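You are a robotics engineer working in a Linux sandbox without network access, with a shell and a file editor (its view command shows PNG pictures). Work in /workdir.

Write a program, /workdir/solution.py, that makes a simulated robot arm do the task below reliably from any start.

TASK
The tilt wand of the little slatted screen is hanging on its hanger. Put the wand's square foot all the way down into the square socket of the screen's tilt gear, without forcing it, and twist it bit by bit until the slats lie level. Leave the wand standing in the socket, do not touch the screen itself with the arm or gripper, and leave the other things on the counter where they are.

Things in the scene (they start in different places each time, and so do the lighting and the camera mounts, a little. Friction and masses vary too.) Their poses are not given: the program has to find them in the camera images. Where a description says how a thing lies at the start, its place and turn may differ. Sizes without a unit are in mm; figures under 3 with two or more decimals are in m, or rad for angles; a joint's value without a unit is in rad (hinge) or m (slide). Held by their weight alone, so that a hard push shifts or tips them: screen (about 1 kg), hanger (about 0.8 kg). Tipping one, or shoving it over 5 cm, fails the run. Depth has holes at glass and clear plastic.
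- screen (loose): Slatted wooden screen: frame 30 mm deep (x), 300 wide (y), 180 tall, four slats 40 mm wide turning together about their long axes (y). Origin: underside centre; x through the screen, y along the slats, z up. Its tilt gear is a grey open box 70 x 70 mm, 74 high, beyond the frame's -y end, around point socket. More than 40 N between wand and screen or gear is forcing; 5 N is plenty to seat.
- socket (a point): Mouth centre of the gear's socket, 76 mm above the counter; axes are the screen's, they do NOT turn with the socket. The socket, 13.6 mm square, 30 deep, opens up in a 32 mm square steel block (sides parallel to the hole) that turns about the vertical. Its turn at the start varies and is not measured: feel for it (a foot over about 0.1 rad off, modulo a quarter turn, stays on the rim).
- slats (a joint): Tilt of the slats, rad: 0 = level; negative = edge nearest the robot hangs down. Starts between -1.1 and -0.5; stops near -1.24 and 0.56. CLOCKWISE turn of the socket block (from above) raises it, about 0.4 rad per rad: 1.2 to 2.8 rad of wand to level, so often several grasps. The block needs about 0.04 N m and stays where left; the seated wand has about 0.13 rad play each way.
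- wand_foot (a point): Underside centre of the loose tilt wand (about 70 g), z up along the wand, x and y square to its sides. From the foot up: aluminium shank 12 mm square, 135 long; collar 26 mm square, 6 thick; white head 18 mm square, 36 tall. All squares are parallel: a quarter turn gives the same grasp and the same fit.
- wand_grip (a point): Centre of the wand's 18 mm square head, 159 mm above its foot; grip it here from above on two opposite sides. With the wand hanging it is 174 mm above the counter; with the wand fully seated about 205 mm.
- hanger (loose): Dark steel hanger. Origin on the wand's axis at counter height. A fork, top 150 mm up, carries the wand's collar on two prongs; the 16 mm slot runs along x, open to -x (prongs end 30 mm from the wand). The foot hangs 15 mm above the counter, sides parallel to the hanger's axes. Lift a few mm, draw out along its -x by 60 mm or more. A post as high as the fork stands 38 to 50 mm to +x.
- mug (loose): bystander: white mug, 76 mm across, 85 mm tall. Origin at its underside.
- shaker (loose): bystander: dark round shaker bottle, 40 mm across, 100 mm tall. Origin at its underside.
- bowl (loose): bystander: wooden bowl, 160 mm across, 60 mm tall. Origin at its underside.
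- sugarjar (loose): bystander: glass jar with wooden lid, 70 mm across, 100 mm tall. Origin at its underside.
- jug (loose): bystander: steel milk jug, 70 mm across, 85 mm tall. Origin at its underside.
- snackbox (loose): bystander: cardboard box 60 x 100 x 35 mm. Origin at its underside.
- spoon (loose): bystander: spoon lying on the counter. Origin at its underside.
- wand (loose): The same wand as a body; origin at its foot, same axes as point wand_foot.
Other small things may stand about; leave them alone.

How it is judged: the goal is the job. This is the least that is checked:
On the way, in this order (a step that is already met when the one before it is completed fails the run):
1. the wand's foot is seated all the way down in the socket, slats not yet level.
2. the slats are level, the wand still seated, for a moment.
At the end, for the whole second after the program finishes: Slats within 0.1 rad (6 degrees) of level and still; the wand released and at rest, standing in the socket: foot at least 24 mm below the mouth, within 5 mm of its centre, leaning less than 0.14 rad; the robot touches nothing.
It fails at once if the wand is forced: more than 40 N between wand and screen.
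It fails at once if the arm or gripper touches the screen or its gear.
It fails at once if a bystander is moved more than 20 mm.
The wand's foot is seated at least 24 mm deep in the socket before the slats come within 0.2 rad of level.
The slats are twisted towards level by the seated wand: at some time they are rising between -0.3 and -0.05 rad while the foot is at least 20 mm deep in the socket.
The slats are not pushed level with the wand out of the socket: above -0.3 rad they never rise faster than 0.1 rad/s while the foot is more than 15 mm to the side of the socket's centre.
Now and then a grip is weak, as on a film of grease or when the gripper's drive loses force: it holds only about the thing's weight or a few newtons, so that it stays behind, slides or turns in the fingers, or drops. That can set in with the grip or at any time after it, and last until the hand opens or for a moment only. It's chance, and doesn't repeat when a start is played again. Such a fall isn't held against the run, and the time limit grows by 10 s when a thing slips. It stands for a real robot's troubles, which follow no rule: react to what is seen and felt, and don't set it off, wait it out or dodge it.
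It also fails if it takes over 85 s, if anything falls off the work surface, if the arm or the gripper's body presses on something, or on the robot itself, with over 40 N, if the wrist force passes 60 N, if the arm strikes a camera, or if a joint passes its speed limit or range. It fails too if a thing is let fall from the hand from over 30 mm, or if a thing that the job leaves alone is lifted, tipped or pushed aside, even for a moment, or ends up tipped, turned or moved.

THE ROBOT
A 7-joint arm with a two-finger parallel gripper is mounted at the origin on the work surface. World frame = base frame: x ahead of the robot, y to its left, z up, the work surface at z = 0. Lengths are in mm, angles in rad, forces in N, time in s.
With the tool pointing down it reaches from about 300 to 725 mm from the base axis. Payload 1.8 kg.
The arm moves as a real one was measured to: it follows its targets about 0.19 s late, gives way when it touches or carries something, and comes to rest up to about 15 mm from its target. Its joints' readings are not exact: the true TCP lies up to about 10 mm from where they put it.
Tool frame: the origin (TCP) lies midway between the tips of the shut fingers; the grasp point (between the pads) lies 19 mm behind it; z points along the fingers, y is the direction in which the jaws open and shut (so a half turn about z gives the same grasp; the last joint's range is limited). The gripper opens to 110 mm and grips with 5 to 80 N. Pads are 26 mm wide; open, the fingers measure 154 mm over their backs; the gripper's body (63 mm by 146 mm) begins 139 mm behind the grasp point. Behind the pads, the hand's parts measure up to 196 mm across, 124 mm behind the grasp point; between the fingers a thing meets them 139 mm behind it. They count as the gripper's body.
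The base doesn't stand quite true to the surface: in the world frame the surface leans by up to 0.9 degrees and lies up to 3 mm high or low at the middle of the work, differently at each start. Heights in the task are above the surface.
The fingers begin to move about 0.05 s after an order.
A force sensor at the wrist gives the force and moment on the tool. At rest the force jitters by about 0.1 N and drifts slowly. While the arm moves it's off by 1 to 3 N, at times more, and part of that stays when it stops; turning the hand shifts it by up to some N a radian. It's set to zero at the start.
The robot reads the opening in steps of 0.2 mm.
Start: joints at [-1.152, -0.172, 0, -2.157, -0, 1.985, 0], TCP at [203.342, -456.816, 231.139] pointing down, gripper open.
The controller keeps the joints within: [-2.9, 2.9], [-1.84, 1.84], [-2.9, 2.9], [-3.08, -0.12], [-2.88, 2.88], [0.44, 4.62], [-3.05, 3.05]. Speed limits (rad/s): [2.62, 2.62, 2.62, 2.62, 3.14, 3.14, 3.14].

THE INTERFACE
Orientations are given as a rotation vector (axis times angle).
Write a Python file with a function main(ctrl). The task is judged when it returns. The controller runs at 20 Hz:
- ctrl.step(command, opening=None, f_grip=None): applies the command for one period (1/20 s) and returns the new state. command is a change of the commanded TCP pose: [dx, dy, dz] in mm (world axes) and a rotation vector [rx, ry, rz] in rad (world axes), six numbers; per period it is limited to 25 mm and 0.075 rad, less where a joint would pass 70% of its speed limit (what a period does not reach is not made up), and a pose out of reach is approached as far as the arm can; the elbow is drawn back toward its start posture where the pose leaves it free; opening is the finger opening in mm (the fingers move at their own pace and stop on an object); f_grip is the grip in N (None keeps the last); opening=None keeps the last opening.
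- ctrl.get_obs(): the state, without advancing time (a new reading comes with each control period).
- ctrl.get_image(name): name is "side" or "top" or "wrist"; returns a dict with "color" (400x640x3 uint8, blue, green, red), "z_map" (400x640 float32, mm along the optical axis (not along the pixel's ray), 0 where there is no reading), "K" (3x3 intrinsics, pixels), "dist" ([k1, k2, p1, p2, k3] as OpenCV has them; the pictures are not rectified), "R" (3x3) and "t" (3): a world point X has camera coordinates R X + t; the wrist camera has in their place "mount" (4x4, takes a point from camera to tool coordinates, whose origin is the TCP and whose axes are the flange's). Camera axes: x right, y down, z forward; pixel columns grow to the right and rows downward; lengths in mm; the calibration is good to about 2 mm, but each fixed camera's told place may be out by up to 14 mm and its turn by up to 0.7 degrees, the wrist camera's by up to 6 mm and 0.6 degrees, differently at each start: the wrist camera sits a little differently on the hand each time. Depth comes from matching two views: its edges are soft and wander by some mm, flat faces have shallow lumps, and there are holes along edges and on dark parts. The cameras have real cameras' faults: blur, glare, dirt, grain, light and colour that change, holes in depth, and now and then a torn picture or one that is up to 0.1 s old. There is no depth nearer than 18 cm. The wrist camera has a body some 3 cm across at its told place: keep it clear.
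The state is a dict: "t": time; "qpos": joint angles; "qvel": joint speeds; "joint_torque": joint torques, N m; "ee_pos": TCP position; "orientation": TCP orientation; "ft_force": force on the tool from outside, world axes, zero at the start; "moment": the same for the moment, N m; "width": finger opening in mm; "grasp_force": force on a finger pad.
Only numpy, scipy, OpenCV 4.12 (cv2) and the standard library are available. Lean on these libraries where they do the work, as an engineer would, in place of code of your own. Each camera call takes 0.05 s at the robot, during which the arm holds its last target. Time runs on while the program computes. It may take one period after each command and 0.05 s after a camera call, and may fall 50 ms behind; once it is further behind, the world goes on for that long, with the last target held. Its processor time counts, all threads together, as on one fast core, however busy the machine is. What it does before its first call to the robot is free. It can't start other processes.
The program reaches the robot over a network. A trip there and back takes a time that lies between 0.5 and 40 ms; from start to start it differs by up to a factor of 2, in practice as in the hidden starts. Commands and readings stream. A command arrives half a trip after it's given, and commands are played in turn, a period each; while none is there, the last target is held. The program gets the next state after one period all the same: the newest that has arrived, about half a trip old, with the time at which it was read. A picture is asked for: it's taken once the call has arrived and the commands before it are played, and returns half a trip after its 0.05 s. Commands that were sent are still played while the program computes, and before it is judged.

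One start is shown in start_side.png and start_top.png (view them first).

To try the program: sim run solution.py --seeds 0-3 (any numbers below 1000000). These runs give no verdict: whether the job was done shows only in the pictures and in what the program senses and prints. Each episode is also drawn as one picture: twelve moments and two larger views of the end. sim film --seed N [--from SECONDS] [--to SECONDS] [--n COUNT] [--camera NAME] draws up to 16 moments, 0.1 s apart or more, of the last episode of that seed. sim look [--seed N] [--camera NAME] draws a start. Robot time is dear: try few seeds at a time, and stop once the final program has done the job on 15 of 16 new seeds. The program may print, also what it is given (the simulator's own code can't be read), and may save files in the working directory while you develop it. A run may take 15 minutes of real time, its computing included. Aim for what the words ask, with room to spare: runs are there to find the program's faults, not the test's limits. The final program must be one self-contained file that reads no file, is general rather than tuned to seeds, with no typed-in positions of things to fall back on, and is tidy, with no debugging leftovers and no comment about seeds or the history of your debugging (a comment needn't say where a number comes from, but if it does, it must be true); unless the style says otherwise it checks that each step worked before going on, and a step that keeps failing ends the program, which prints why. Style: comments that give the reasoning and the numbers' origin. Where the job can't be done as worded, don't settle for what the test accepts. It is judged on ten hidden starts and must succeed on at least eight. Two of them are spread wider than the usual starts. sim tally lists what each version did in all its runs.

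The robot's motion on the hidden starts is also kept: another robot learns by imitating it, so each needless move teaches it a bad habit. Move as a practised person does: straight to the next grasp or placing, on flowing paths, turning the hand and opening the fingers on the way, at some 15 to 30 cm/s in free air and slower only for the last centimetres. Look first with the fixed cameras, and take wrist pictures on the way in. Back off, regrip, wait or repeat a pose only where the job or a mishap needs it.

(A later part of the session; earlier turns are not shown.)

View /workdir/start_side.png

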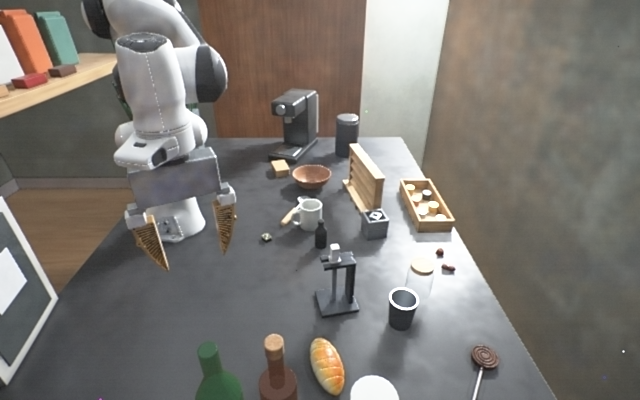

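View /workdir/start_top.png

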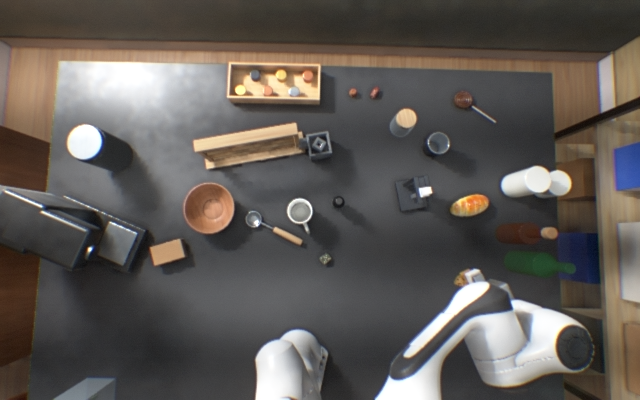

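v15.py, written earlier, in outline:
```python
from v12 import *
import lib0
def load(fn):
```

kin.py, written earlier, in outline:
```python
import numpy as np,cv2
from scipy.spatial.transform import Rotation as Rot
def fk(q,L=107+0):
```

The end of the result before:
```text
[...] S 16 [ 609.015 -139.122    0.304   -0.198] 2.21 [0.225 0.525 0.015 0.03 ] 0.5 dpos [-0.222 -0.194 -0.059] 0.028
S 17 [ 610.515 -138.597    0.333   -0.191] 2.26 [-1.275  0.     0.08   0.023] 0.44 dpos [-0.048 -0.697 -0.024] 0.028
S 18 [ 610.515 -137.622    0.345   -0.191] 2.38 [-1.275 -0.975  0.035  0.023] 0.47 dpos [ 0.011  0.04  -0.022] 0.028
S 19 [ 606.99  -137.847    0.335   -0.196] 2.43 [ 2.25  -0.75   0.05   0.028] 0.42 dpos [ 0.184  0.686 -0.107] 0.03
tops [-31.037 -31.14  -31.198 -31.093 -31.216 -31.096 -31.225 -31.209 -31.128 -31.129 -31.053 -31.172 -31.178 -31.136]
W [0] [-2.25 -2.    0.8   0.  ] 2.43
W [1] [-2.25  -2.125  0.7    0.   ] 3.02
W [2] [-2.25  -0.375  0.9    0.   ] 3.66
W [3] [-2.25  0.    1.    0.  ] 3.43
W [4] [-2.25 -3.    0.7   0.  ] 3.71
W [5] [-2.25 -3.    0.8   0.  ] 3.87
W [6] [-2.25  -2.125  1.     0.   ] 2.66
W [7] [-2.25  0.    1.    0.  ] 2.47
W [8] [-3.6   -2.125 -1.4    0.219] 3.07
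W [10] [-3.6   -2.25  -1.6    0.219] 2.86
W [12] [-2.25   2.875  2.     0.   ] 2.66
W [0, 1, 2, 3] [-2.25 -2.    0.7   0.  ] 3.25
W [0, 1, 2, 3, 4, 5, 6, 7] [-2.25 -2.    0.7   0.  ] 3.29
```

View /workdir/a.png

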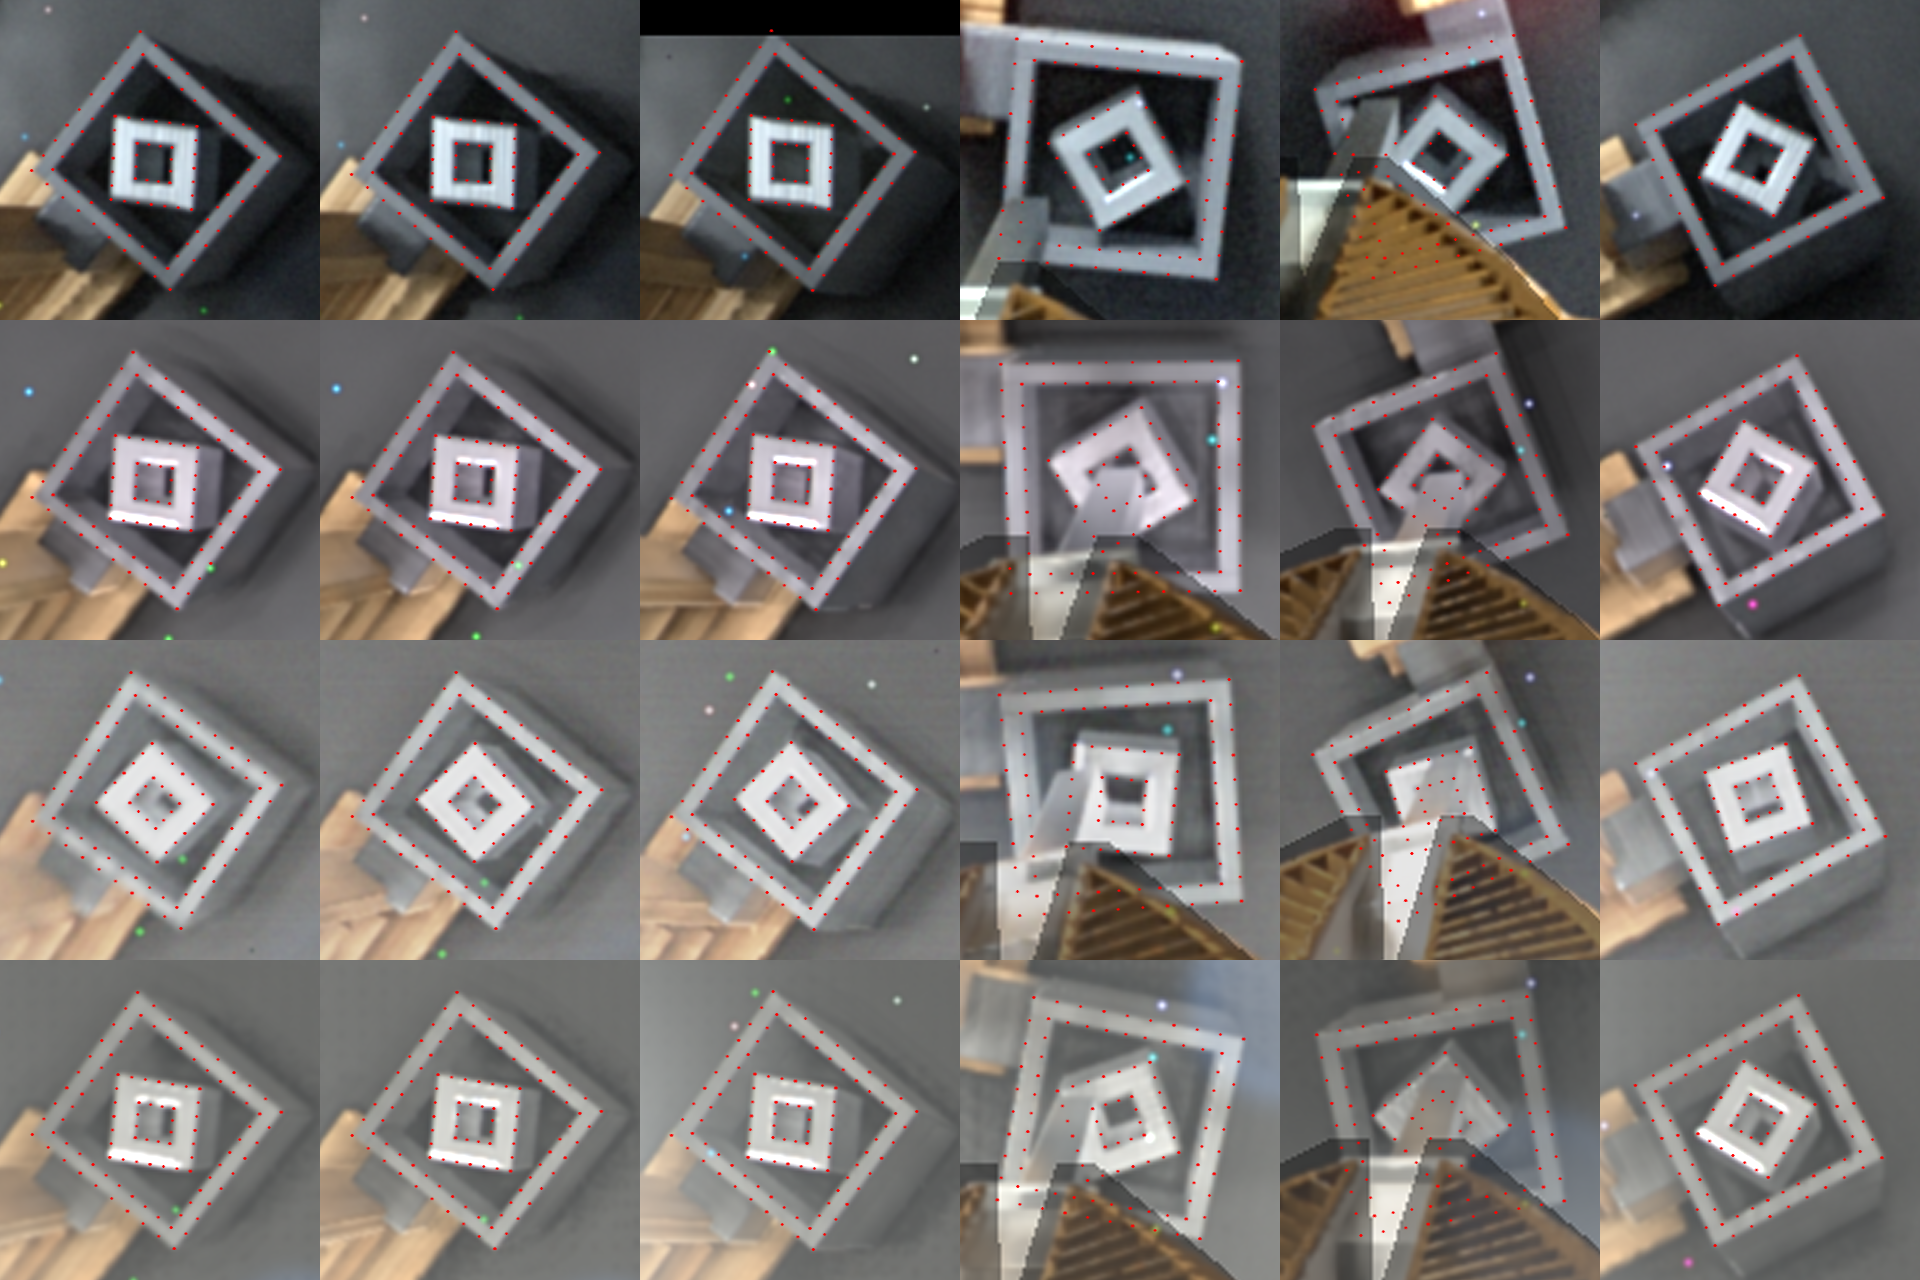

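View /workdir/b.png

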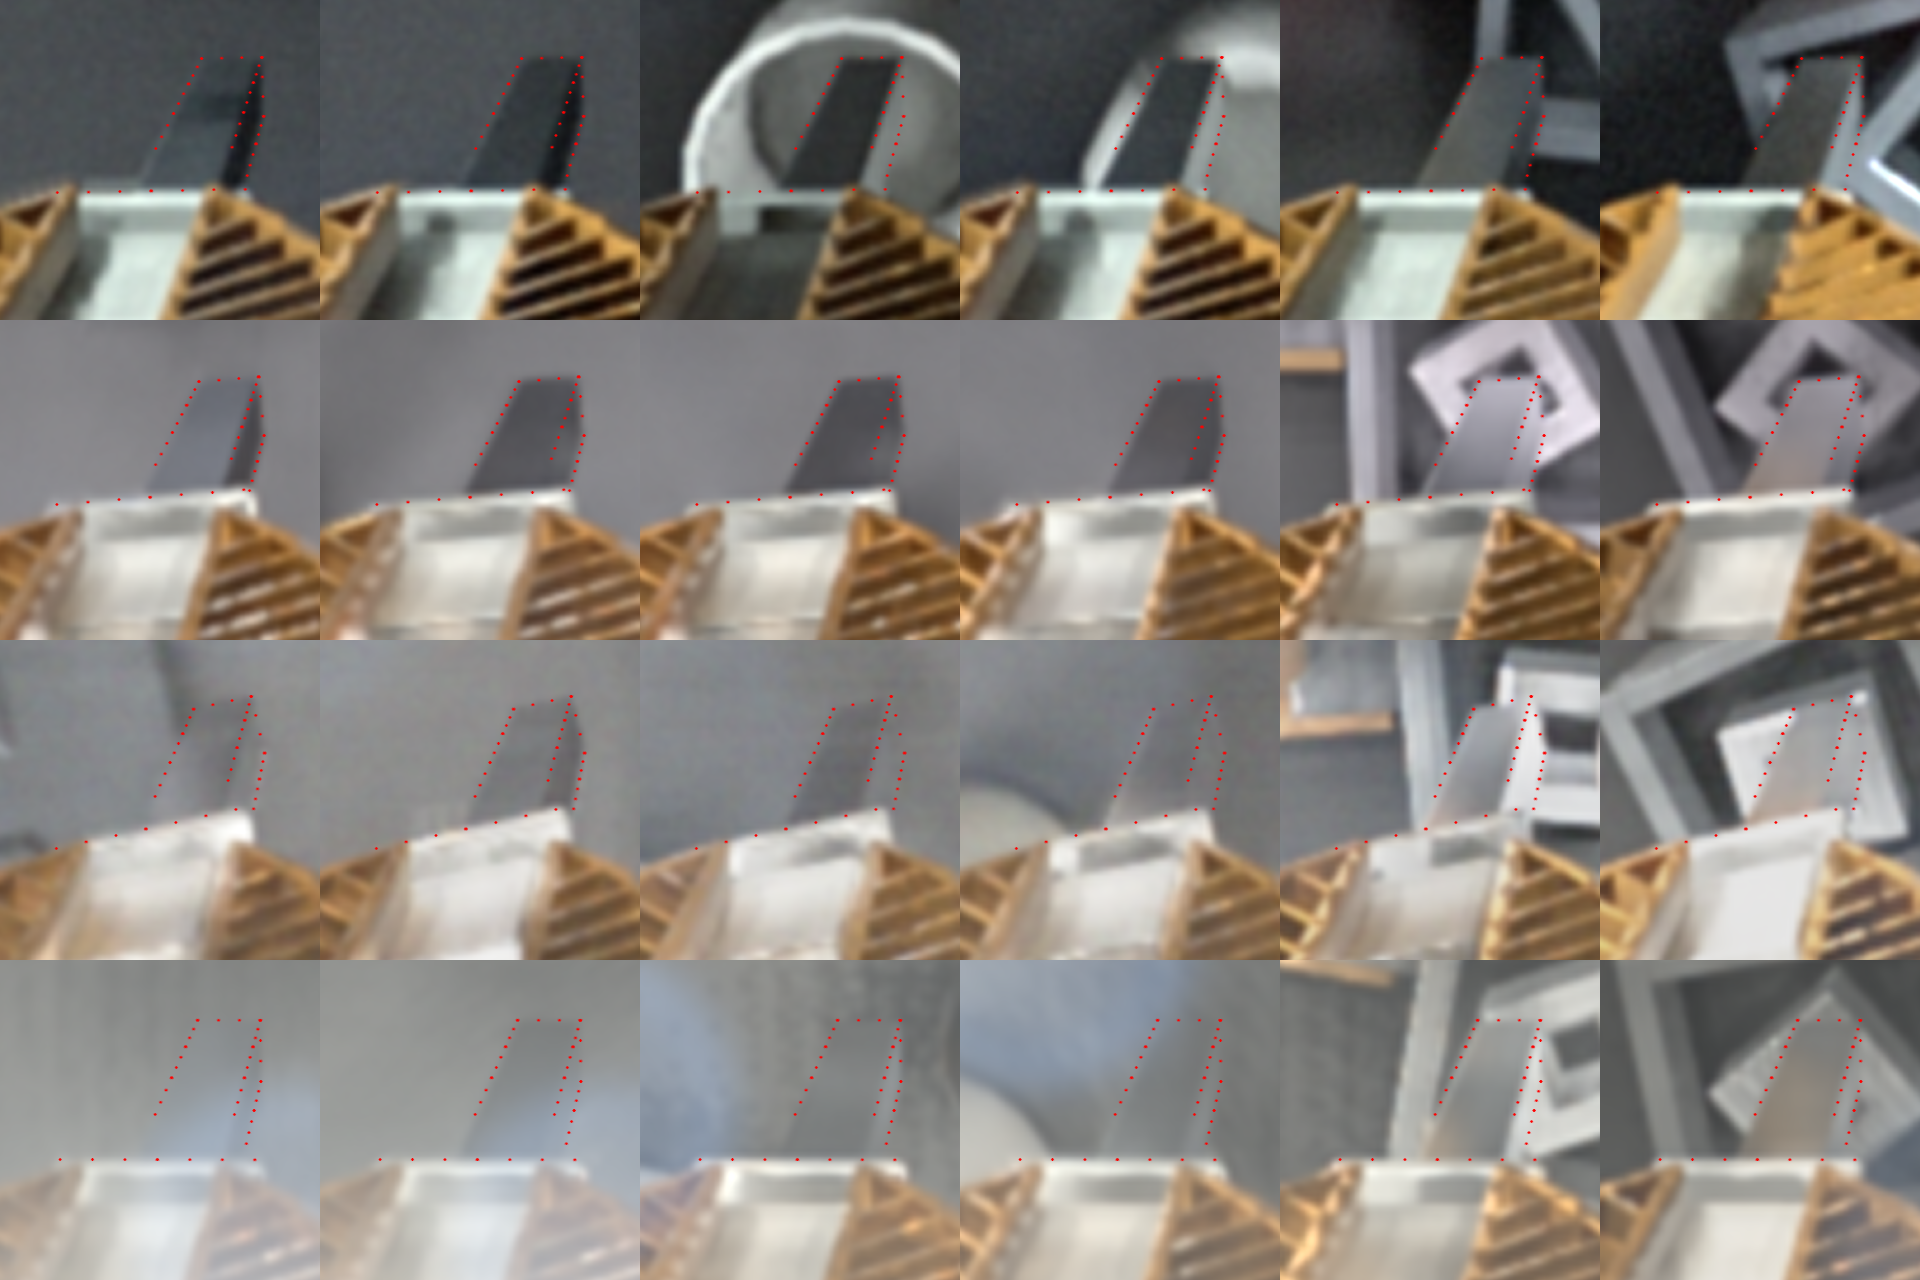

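```bash
cd /workdir; cat > v16.py <<'E'
from v15 import *
from scipy.optimize import least_squares
A=[];B=[]
def items():
  for fn in sorted(glob.glob('data/c3_*')):
    d,mount,o=load(fn)
    for i in(11,12,19): yield fn,i,view(d['ims'][i],mount),np.r_[o['gear'],o['screen'][2]],o
for fn,i,v,g,o in items():
    r=locate_socket(v,g)[0];T=np.linalg.inv(planar(r[0],r[1],r[3]))@v.above
    P=v.points(T);top=P[(np.abs(P[:,2]-180)<2)&(np.abs(P[:,0]-25)<30)&(P[:,1]>0)];base=P[(np.abs(P[:,2]-12)<1.5)&(np.abs(P[:,0]-0)<25)&(P[:,1]>80)&(P[:,1]<200)]
    sc=[fit_edges([v],v.above,lambda x,y,b,c:np.vstack([apply(planar(x,y,b),square(32,76)),apply(planar(x,y,c),np.vstack([square(70,74,3),square(s,74,3)]))]),r,[1,1,.03,.03])[1] for s in(56,57,58,59,60)]
    print(fn,i,'cam',T[:3,3].round(),'top',np.percentile(top[:,0],[2,98]),np.percentile(top[:,1],1),np.median(top[:,2]),'base',np.percentile(base[:,0],[1,99]) if len(base) else '',np.array(sc).round(2),apply(np.linalg.inv(planar(*o['screen'])),[*o['gear'],0])[:2])
    if i==19:
      for z in(180,12):
        gx=np.arange(-30,90,.25);gy=np.arange(20,220,.25);W=np.dstack([*np.meshgrid(gx,gy),np.full((len(gy),len(gx)),z)])
        im=cv2.remap(v.color,v.project(T,W).astype(np.float32),None,cv2.INTER_CUBIC);im=np.clip(im*240/np.percentile(im,99),0,255).astype(np.uint8)
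        im[::40,::5]=im[::5,::40]=(0,0,255);A.append(im)
cv2.imwrite('a.png',tile(A,4))
E
python3 v16.py
```

View /workdir/a.png

```text
data/c3_09479.pkl 11 cam [-126.  -74.  487.] top [12.774 42.39 ] 60.44072 179.96024 base [-5.08  17.965] [1.76 1.83 1.84 1.78 1.65] [ -27.198 -207.28 ]
data/c3_09479.pkl 12 cam [-181.  -58.  490.] top [12.519 31.866] 59.969093 180.02951 base [-4.488 18.54 ] [1.71 1.81 1.82 1.76 1.63] [ -27.198 -207.28 ]
data/c3_09479.pkl 19 cam [-168.   23.  499.] top [12.452 42.242] 63.24588 180.04059 base [-4.313 18.003] [1.67 1.75 1.75 1.71 1.61] [ -27.198 -207.28 ]
data/c3_34884.pkl 11 cam [-113.  -95.  484.] top [13.074 43.167] 61.83104 180.17651 base [-4.608 16.022] [1.71 1.8  1.83 1.79 1.68] [ -22.138 -212.225]
data/c3_34884.pkl 12 cam [-165.  -72.  488.] top [12.973 39.442] 59.471565 180.04434 base [-4.226 18.227] [1.86 1.97 1.99 1.93 1.8 ] [ -22.138 -212.225]
data/c3_34884.pkl 19 cam [-154.   11.  502.] top [13.349 43.325] 63.533417 180.17522 base [-6.018 17.496] [1.68 1.71 1.7  1.66 1.6 ] [ -22.138 -212.225]
data/c3_37867.pkl 11 cam [-103.  -84.  487.] top [13.907 43.6  ] 60.866943 179.83548 base [-3.255 14.436] [1.97 2.08 2.11 2.05 1.88] [ -26.357 -204.71 ]
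data/c3_37867.pkl 12 cam [-154.  -58.  490.] top [13.095 43.039] 60.408146 179.8377 base [-4.347 16.174] [1.92 2.05 2.08 2.01 1.86] [ -26.357 -204.71 ]
data/c3_37867.pkl 19 cam [-146.   26.  498.] top [13.047 42.577] 64.31 179.8852 base [-5.485 15.04 ] [1.8  1.88 1.89 1.84 1.74] [ -26.357 -204.71 ]
data/c3_50347.pkl 11 cam [-103.  -82.  488.] top [13.6   43.647] 61.019493 180.3035 base [-4.338 17.091] [1.98 2.12 2.17 2.11 1.96] [ -29.484 -206.863]
data/c3_50347.pkl 12 cam [-158.  -70.  492.] top [12.502 42.528] 59.855022 180.25058 base [-4.826 18.541] [1.9  2.02 2.06 2.02 1.89] [ -29.484 -206.863]
data/c3_50347.pkl 19 cam [-145.   13.  502.] top [12.989 42.779] 62.974495 180.275 base [-5.231 17.046] [1.77 1.81 1.8  1.75 1.65] [ -29.484 -206.863]
```

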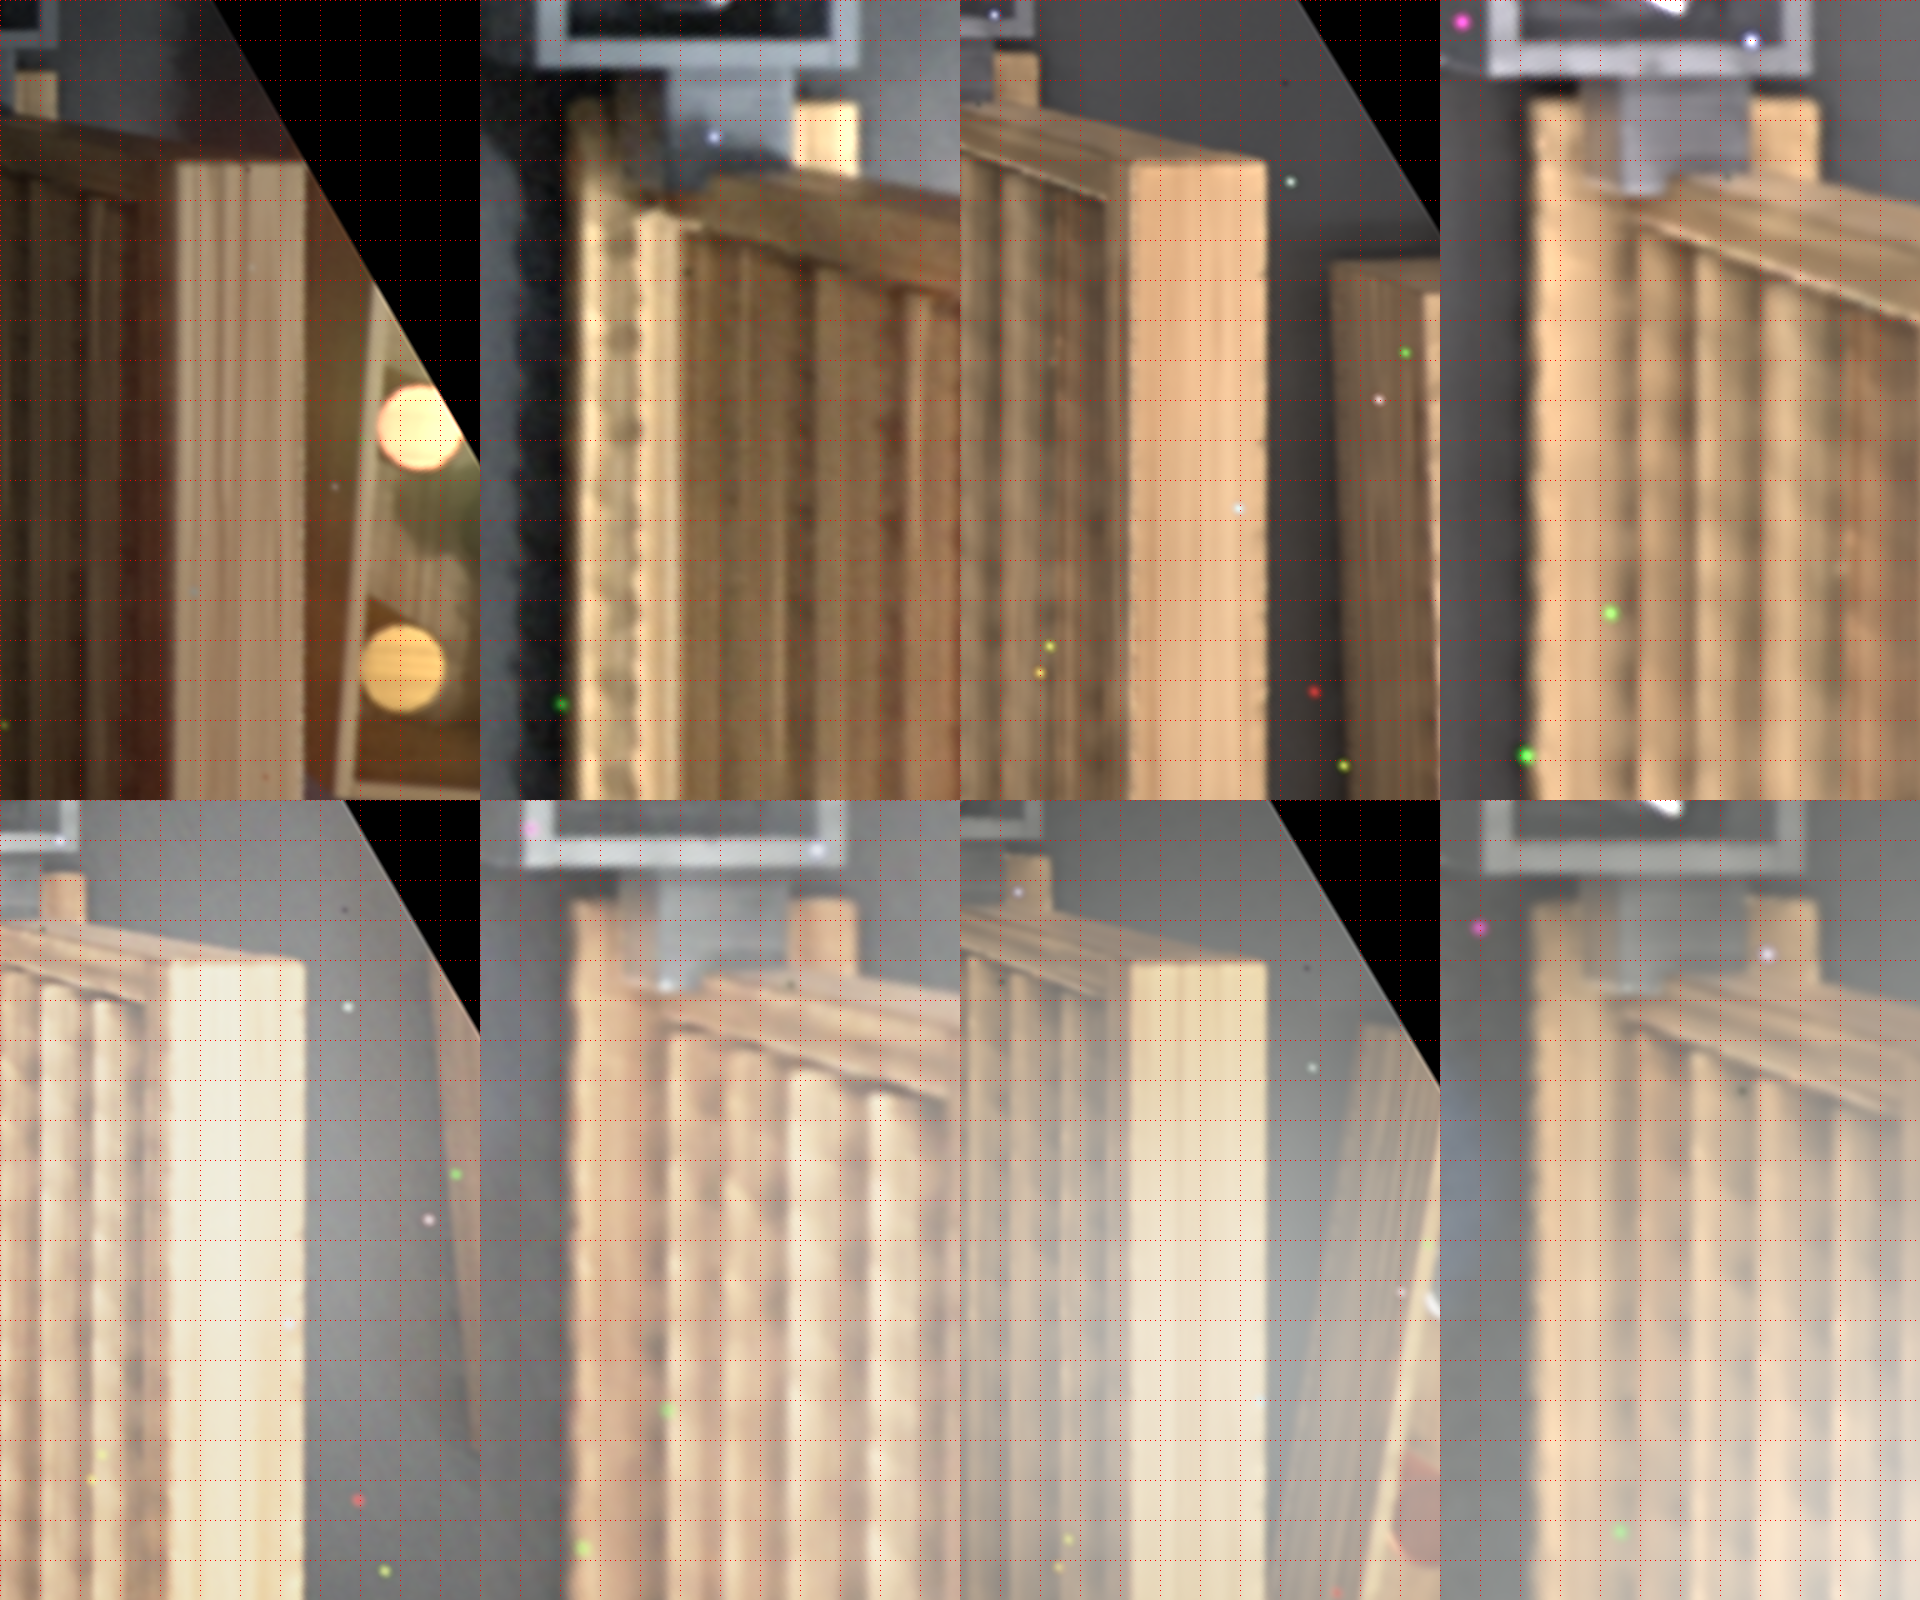

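```bash
cd /workdir; cat > v17.py <<'E'
from v15 import *
from scipy.optimize import least_squares
from scipy.ndimage import gaussian_filter1d
from kin import plot
def items():
  for fn in sorted(glob.glob('data/c3_*')):
    d,mount,o=load(fn)
    for i in(9,10,11,12,19): yield fn[-9:-4],i,view(d['ims'][i],mount),np.r_[o['gear'],o['screen'][2]]
  for fn,tag in(('data/c2_530.pkl','37867'),('data/c2_542.pkl','09479')):
    d=pickle.load(open(fn,'rb'));o=d['o']
    for i in(9,10): f=d['ims'][i];yield tag,f['name'],view(f,f['mount']),np.r_[o['gear'],o['screen'][2]]
def rails(w): return np.vstack([line([30+s,65,180],[30+s,305,180],10) for s in(-w,w)])
BIN=0.001
def profile(v,r):
    E=np.vstack([square(70,74,3),square(58,74,3),rails(16.5)])
    p,q=fit_edges([v],v.above,lambda *p:apply(planar(*p),E),r[[0,1,3]],[1.5,1.5,.02])
    T=np.linalg.inv(planar(*p)@planar(30,210,0))@v.above;cam=T[:3,3]
    P=v.points(T);P=P[(np.abs(P[:,1])<120)&(P[:,0]>-45)&(P[:,0]<20)&(P[:,2]<190)]
    al=np.arctan2(P[:,0]-cam[0],cam[2]-P[:,2]);a0=np.arctan2(-28-cam[0],cam[2]-12);a1=np.arctan2(0-cam[0],cam[2]-180)
    A=np.arange(a0,a1,BIN);k=np.round((al-a0)/BIN).astype(int);g=(k>=0)&(k<len(A))
    n=np.bincount(k[g],minlength=len(A));z=np.bincount(k[g],P[g,2],len(A))/np.maximum(n,1)
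    m=P[g].mean(0);uv=v.project(T,np.array([m,m+[1,0,0],m+[0,1,0]]));e=uv[2]-uv[0];e/=np.linalg.norm(e);d=uv[1]-uv[0];px=abs(d[0]*e[1]-d[1]*e[0])
    dal=(cam[2]-m[2])/((cam[2]-m[2])**2+(m[0]-cam[0])**2)/px
    return dict(A=A,z=z,n=n,cam=cam,dal=dal,p=p)
def render(A,cam,th,G):
    w,zb,z0,pitch,t,sig,hw=G;c,s=np.cos(th),np.sin(th)
    segs=[[(-w,180),(w,180)],[(-w,180),(-w,zb)],[(-35,12),(35,12)],[(-35,12),(-35,0)],[(-200,0),(400,0)]]
    for i in range(4):
        o=np.array([0,z0+i*pitch]);u=np.array([c,-s])*hw;n=np.array([s,c])*t/2
        segs+=[[o-u+n,o+u+n],[o-u+n,o-u-n]]
    S=np.array(segs,float)-cam[[0,2]];a=S[:,0];e=S[:,1]-a;dx=np.tan(A)[:,None]
    s_=-(a[:,0]+dx*a[:,1])/(e[:,0]+dx*e[:,1]);z=a[:,1]+s_*e[:,1]
    return np.where((s_>=0)&(s_<=1),z,-1e3).max(1)+cam[2]
def model(pr,th,dx,dz,G):
    A=pr['A'][0]+(np.arange(-160,len(pr['A'])*8+160))*BIN/8
    z=render(A,pr['cam']+[dx,0,0],th,G);return gaussian_filter1d(z,G[5]*pr['dal']/BIN*8)[160:-160:8]+dz
if __name__=='__main__':
    D=[]
    for tag,i,v,g in items():
        r=locate_socket(v,g)[0];pr=profile(v,r);pr['tag']=tag;pr['i']=i;D.append(pr)
        print(tag,i,pr['cam'].round(),np.median(pr['n']),pr['dal'],(pr['p']-r[[0,1,3]]))
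    pickle.dump(D,open('data/prof.pkl','wb'))
    tags=sorted({p['tag'] for p in D});U=[p for p in D if p['i']!=9]
    def res(x):
        G=np.r_[x[:6],20];return np.concatenate([(model(p,x[6+tags.index(p['tag'])],*x[10+2*j:12+2*j],G)-p['z'])*np.sqrt(np.minimum(p['n'],60)/60) for j,p in enumerate(U)])
    x0=np.r_[16.5,166,34,37,4,2,-.9,-.8,-.6,-.8,np.zeros(2*len(U))]
    def jac(x):
        h=np.r_[.2,.5,.2,.1,.3,.1,[.02]*4,[.2]*(2*len(U))];return np.array([(res(x+d)-res(x-d))/(2*d.sum()) for d in np.diag(h)]).T
    s=least_squares(res,x0,jac,loss='soft_l1',f_scale=.5,max_nfev=25);print(tags,s.x[:10],s.x[10:].reshape(-1,2).T,np.std(s.fun));G=np.r_[s.x[:6],20]
    pl=[]
    for p in D:
        best=min(((np.abs((model(p,th,dx,0,G)-p['z'])*(p['n']>3)).sum(),th,dx) for th in np.arange(-1.25,-.3,.01) for dx in np.arange(-1.5,1.6,.25)))
        print(p['tag'],p['i'],np.round(best[1:],3),round(best[0]/(p['n']>3).sum(),2))
        if p['i'] in(11,'s0'):pl.append((p['tag'],p['A']*100,np.c_[p['z'],model(p,best[1],best[2],0,G)]))
    plot(pl,'a.png',W=1000,H=300)
E
python3 v17.py
```

View /workdir/a.png

```text
09479 9 [-153. -291.  487.] 57.0 0.0022218580960002656 [ 0.     0.064 -0.014]
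09479 10 [-156. -290.  488.] 64.0 0.0022172429485443584 [ 0.     0.    -0.003]
09479 11 [-156. -285.  487.] 66.0 0.0022138084020483515 [ 0.     0.    -0.006]
09479 12 [-210. -270.  490.] 46.5 0.0019878307299789105 [ 0.     0.    -0.011]
09479 19 [-198. -187.  499.] 77.0 0.002311550564512929 [0.    0.    0.003]
34884 9 [-148. -307.  483.] 69.0 0.00230607797567704 [0.    0.    0.011]
34884 10 [-145. -307.  483.] 66.0 0.0023158887615772937 [0.    0.193 0.009]
34884 11 [-143. -304.  484.] 67.0 0.0023205137267580172 [0.    0.    0.009]
34884 12 [-196. -280.  488.] 64.0 0.002078405896866611 [0.    0.    0.011]
34884 19 [-184. -199.  502.] 86.0 0.002376205135064242 [0.    0.    0.003]
37867 9 [-136. -301.  487.] 65.0 0.0023547403627895945 [0.    0.    0.002]
37867 10 [-134. -298.  487.] 69.0 0.0023528927087610963 [0.    0.    0.006]
37867 11 [-133. -294.  487.] 70.0 0.0023548940551008533 [-0.214  0.     0.   ]
37867 12 [-184. -268.  490.] 72.0 0.0021044611056023695 [0.    0.    0.003]
37867 19 [-176. -184.  498.] 90.0 0.0023672253912642876 [-0.214  0.     0.004]
50347 9 [-136. -299.  489.] 69.0 0.0023388066462539186 [0.    0.    0.003]
50347 10 [-134. -296.  487.] 70.0 0.0023464179041557463 [ 0.214 -0.214  0.   ]
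50347 11 [-133. -292.  488.] 70.0 0.002337737575507736 [0. 0. 0.]
50347 12 [-189. -279.  492.] 66.0 0.002089179741419446 [0.    0.    0.009]
50347 19 [-175. -196.  502.] 83.0 0.0024262523780388726 [ 0.    -0.214  0.003]
37867 g6 [ -89. -187.  428.] 88.0 0.0025805059448416228 [-0.257 -0.064  0.001]
37867 s0 [-216.  -52.  421.] 91.5 0.0025207801108931265 [0.    0.    0.006]
09479 g6 [-113. -179.  433.] 89.0 0.0025936336450333194 [0.15  0.214 0.002]
09479 s0 [-262.  -80.  425.] 74.0 0.0025477315119602786 [ 0.214 -0.214  0.003]
['09479', '34884', '37867', '50347'] [ 17.05  165.319  35.729  37.006   3.918   1.685  -0.893  -0.852  -0.597  -0.876] [[ 0.703  1.075  1.54  -0.2   -1.472 -1.43  -2.085 -0.896 -0.664 -0.476 -1.006 -0.462 -0.534 -0.511 -1.583 -0.444 -0.39  -0.539  0.013 -0.058]
 [ 0.08   0.006  0.166  0.082  0.299  0.186 -0.098  0.044 -0.053 -0.082  0.1   -0.011  0.139  0.223  0.022  0.289 -0.036 -0.061  0.089  0.03 ]] 0.652795840561935
09479 9 [-0.83  1.25] 0.37
09479 10 [-0.87  0.5 ] 0.21
09479 11 [-0.89  1.  ] 0.29
09479 12 [-0.83  1.  ] 0.62
09479 19 [-0.92  0.  ] 0.34
34884 9 [-0.88 -1.5 ] 0.51
34884 10 [-0.84 -1.5 ] 0.46
34884 11 [-0.84 -1.5 ] 0.38
34884 12 [-0.93 -1.5 ] 0.67
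34884 19 [-0.84 -1.  ] 0.34
37867 9 [-0.59 -0.5 ] 0.49
37867 10 [-0.63 -0.5 ] 0.48
37867 11 [-0.6 -0.5] 0.48
37867 12 [-0.59 -1.  ] 0.32
37867 19 [-0.59 -0.5 ] 0.32
50347 9 [-0.88 -0.25] 0.56
50347 10 [-0.9  -0.25] 0.47
50347 11 [-0.87 -0.5 ] 0.46
50347 12 [-0.91 -1.25] 0.46
50347 19 [-0.82 -0.75] 0.51
37867 g6 [-0.58 -0.5 ] 0.34
37867 s0 [-0.61 -0.5 ] 0.27
09479 g6 [-0.89  0.  ] 0.32
09479 s0 [-0.9  0. ] 0.27
```

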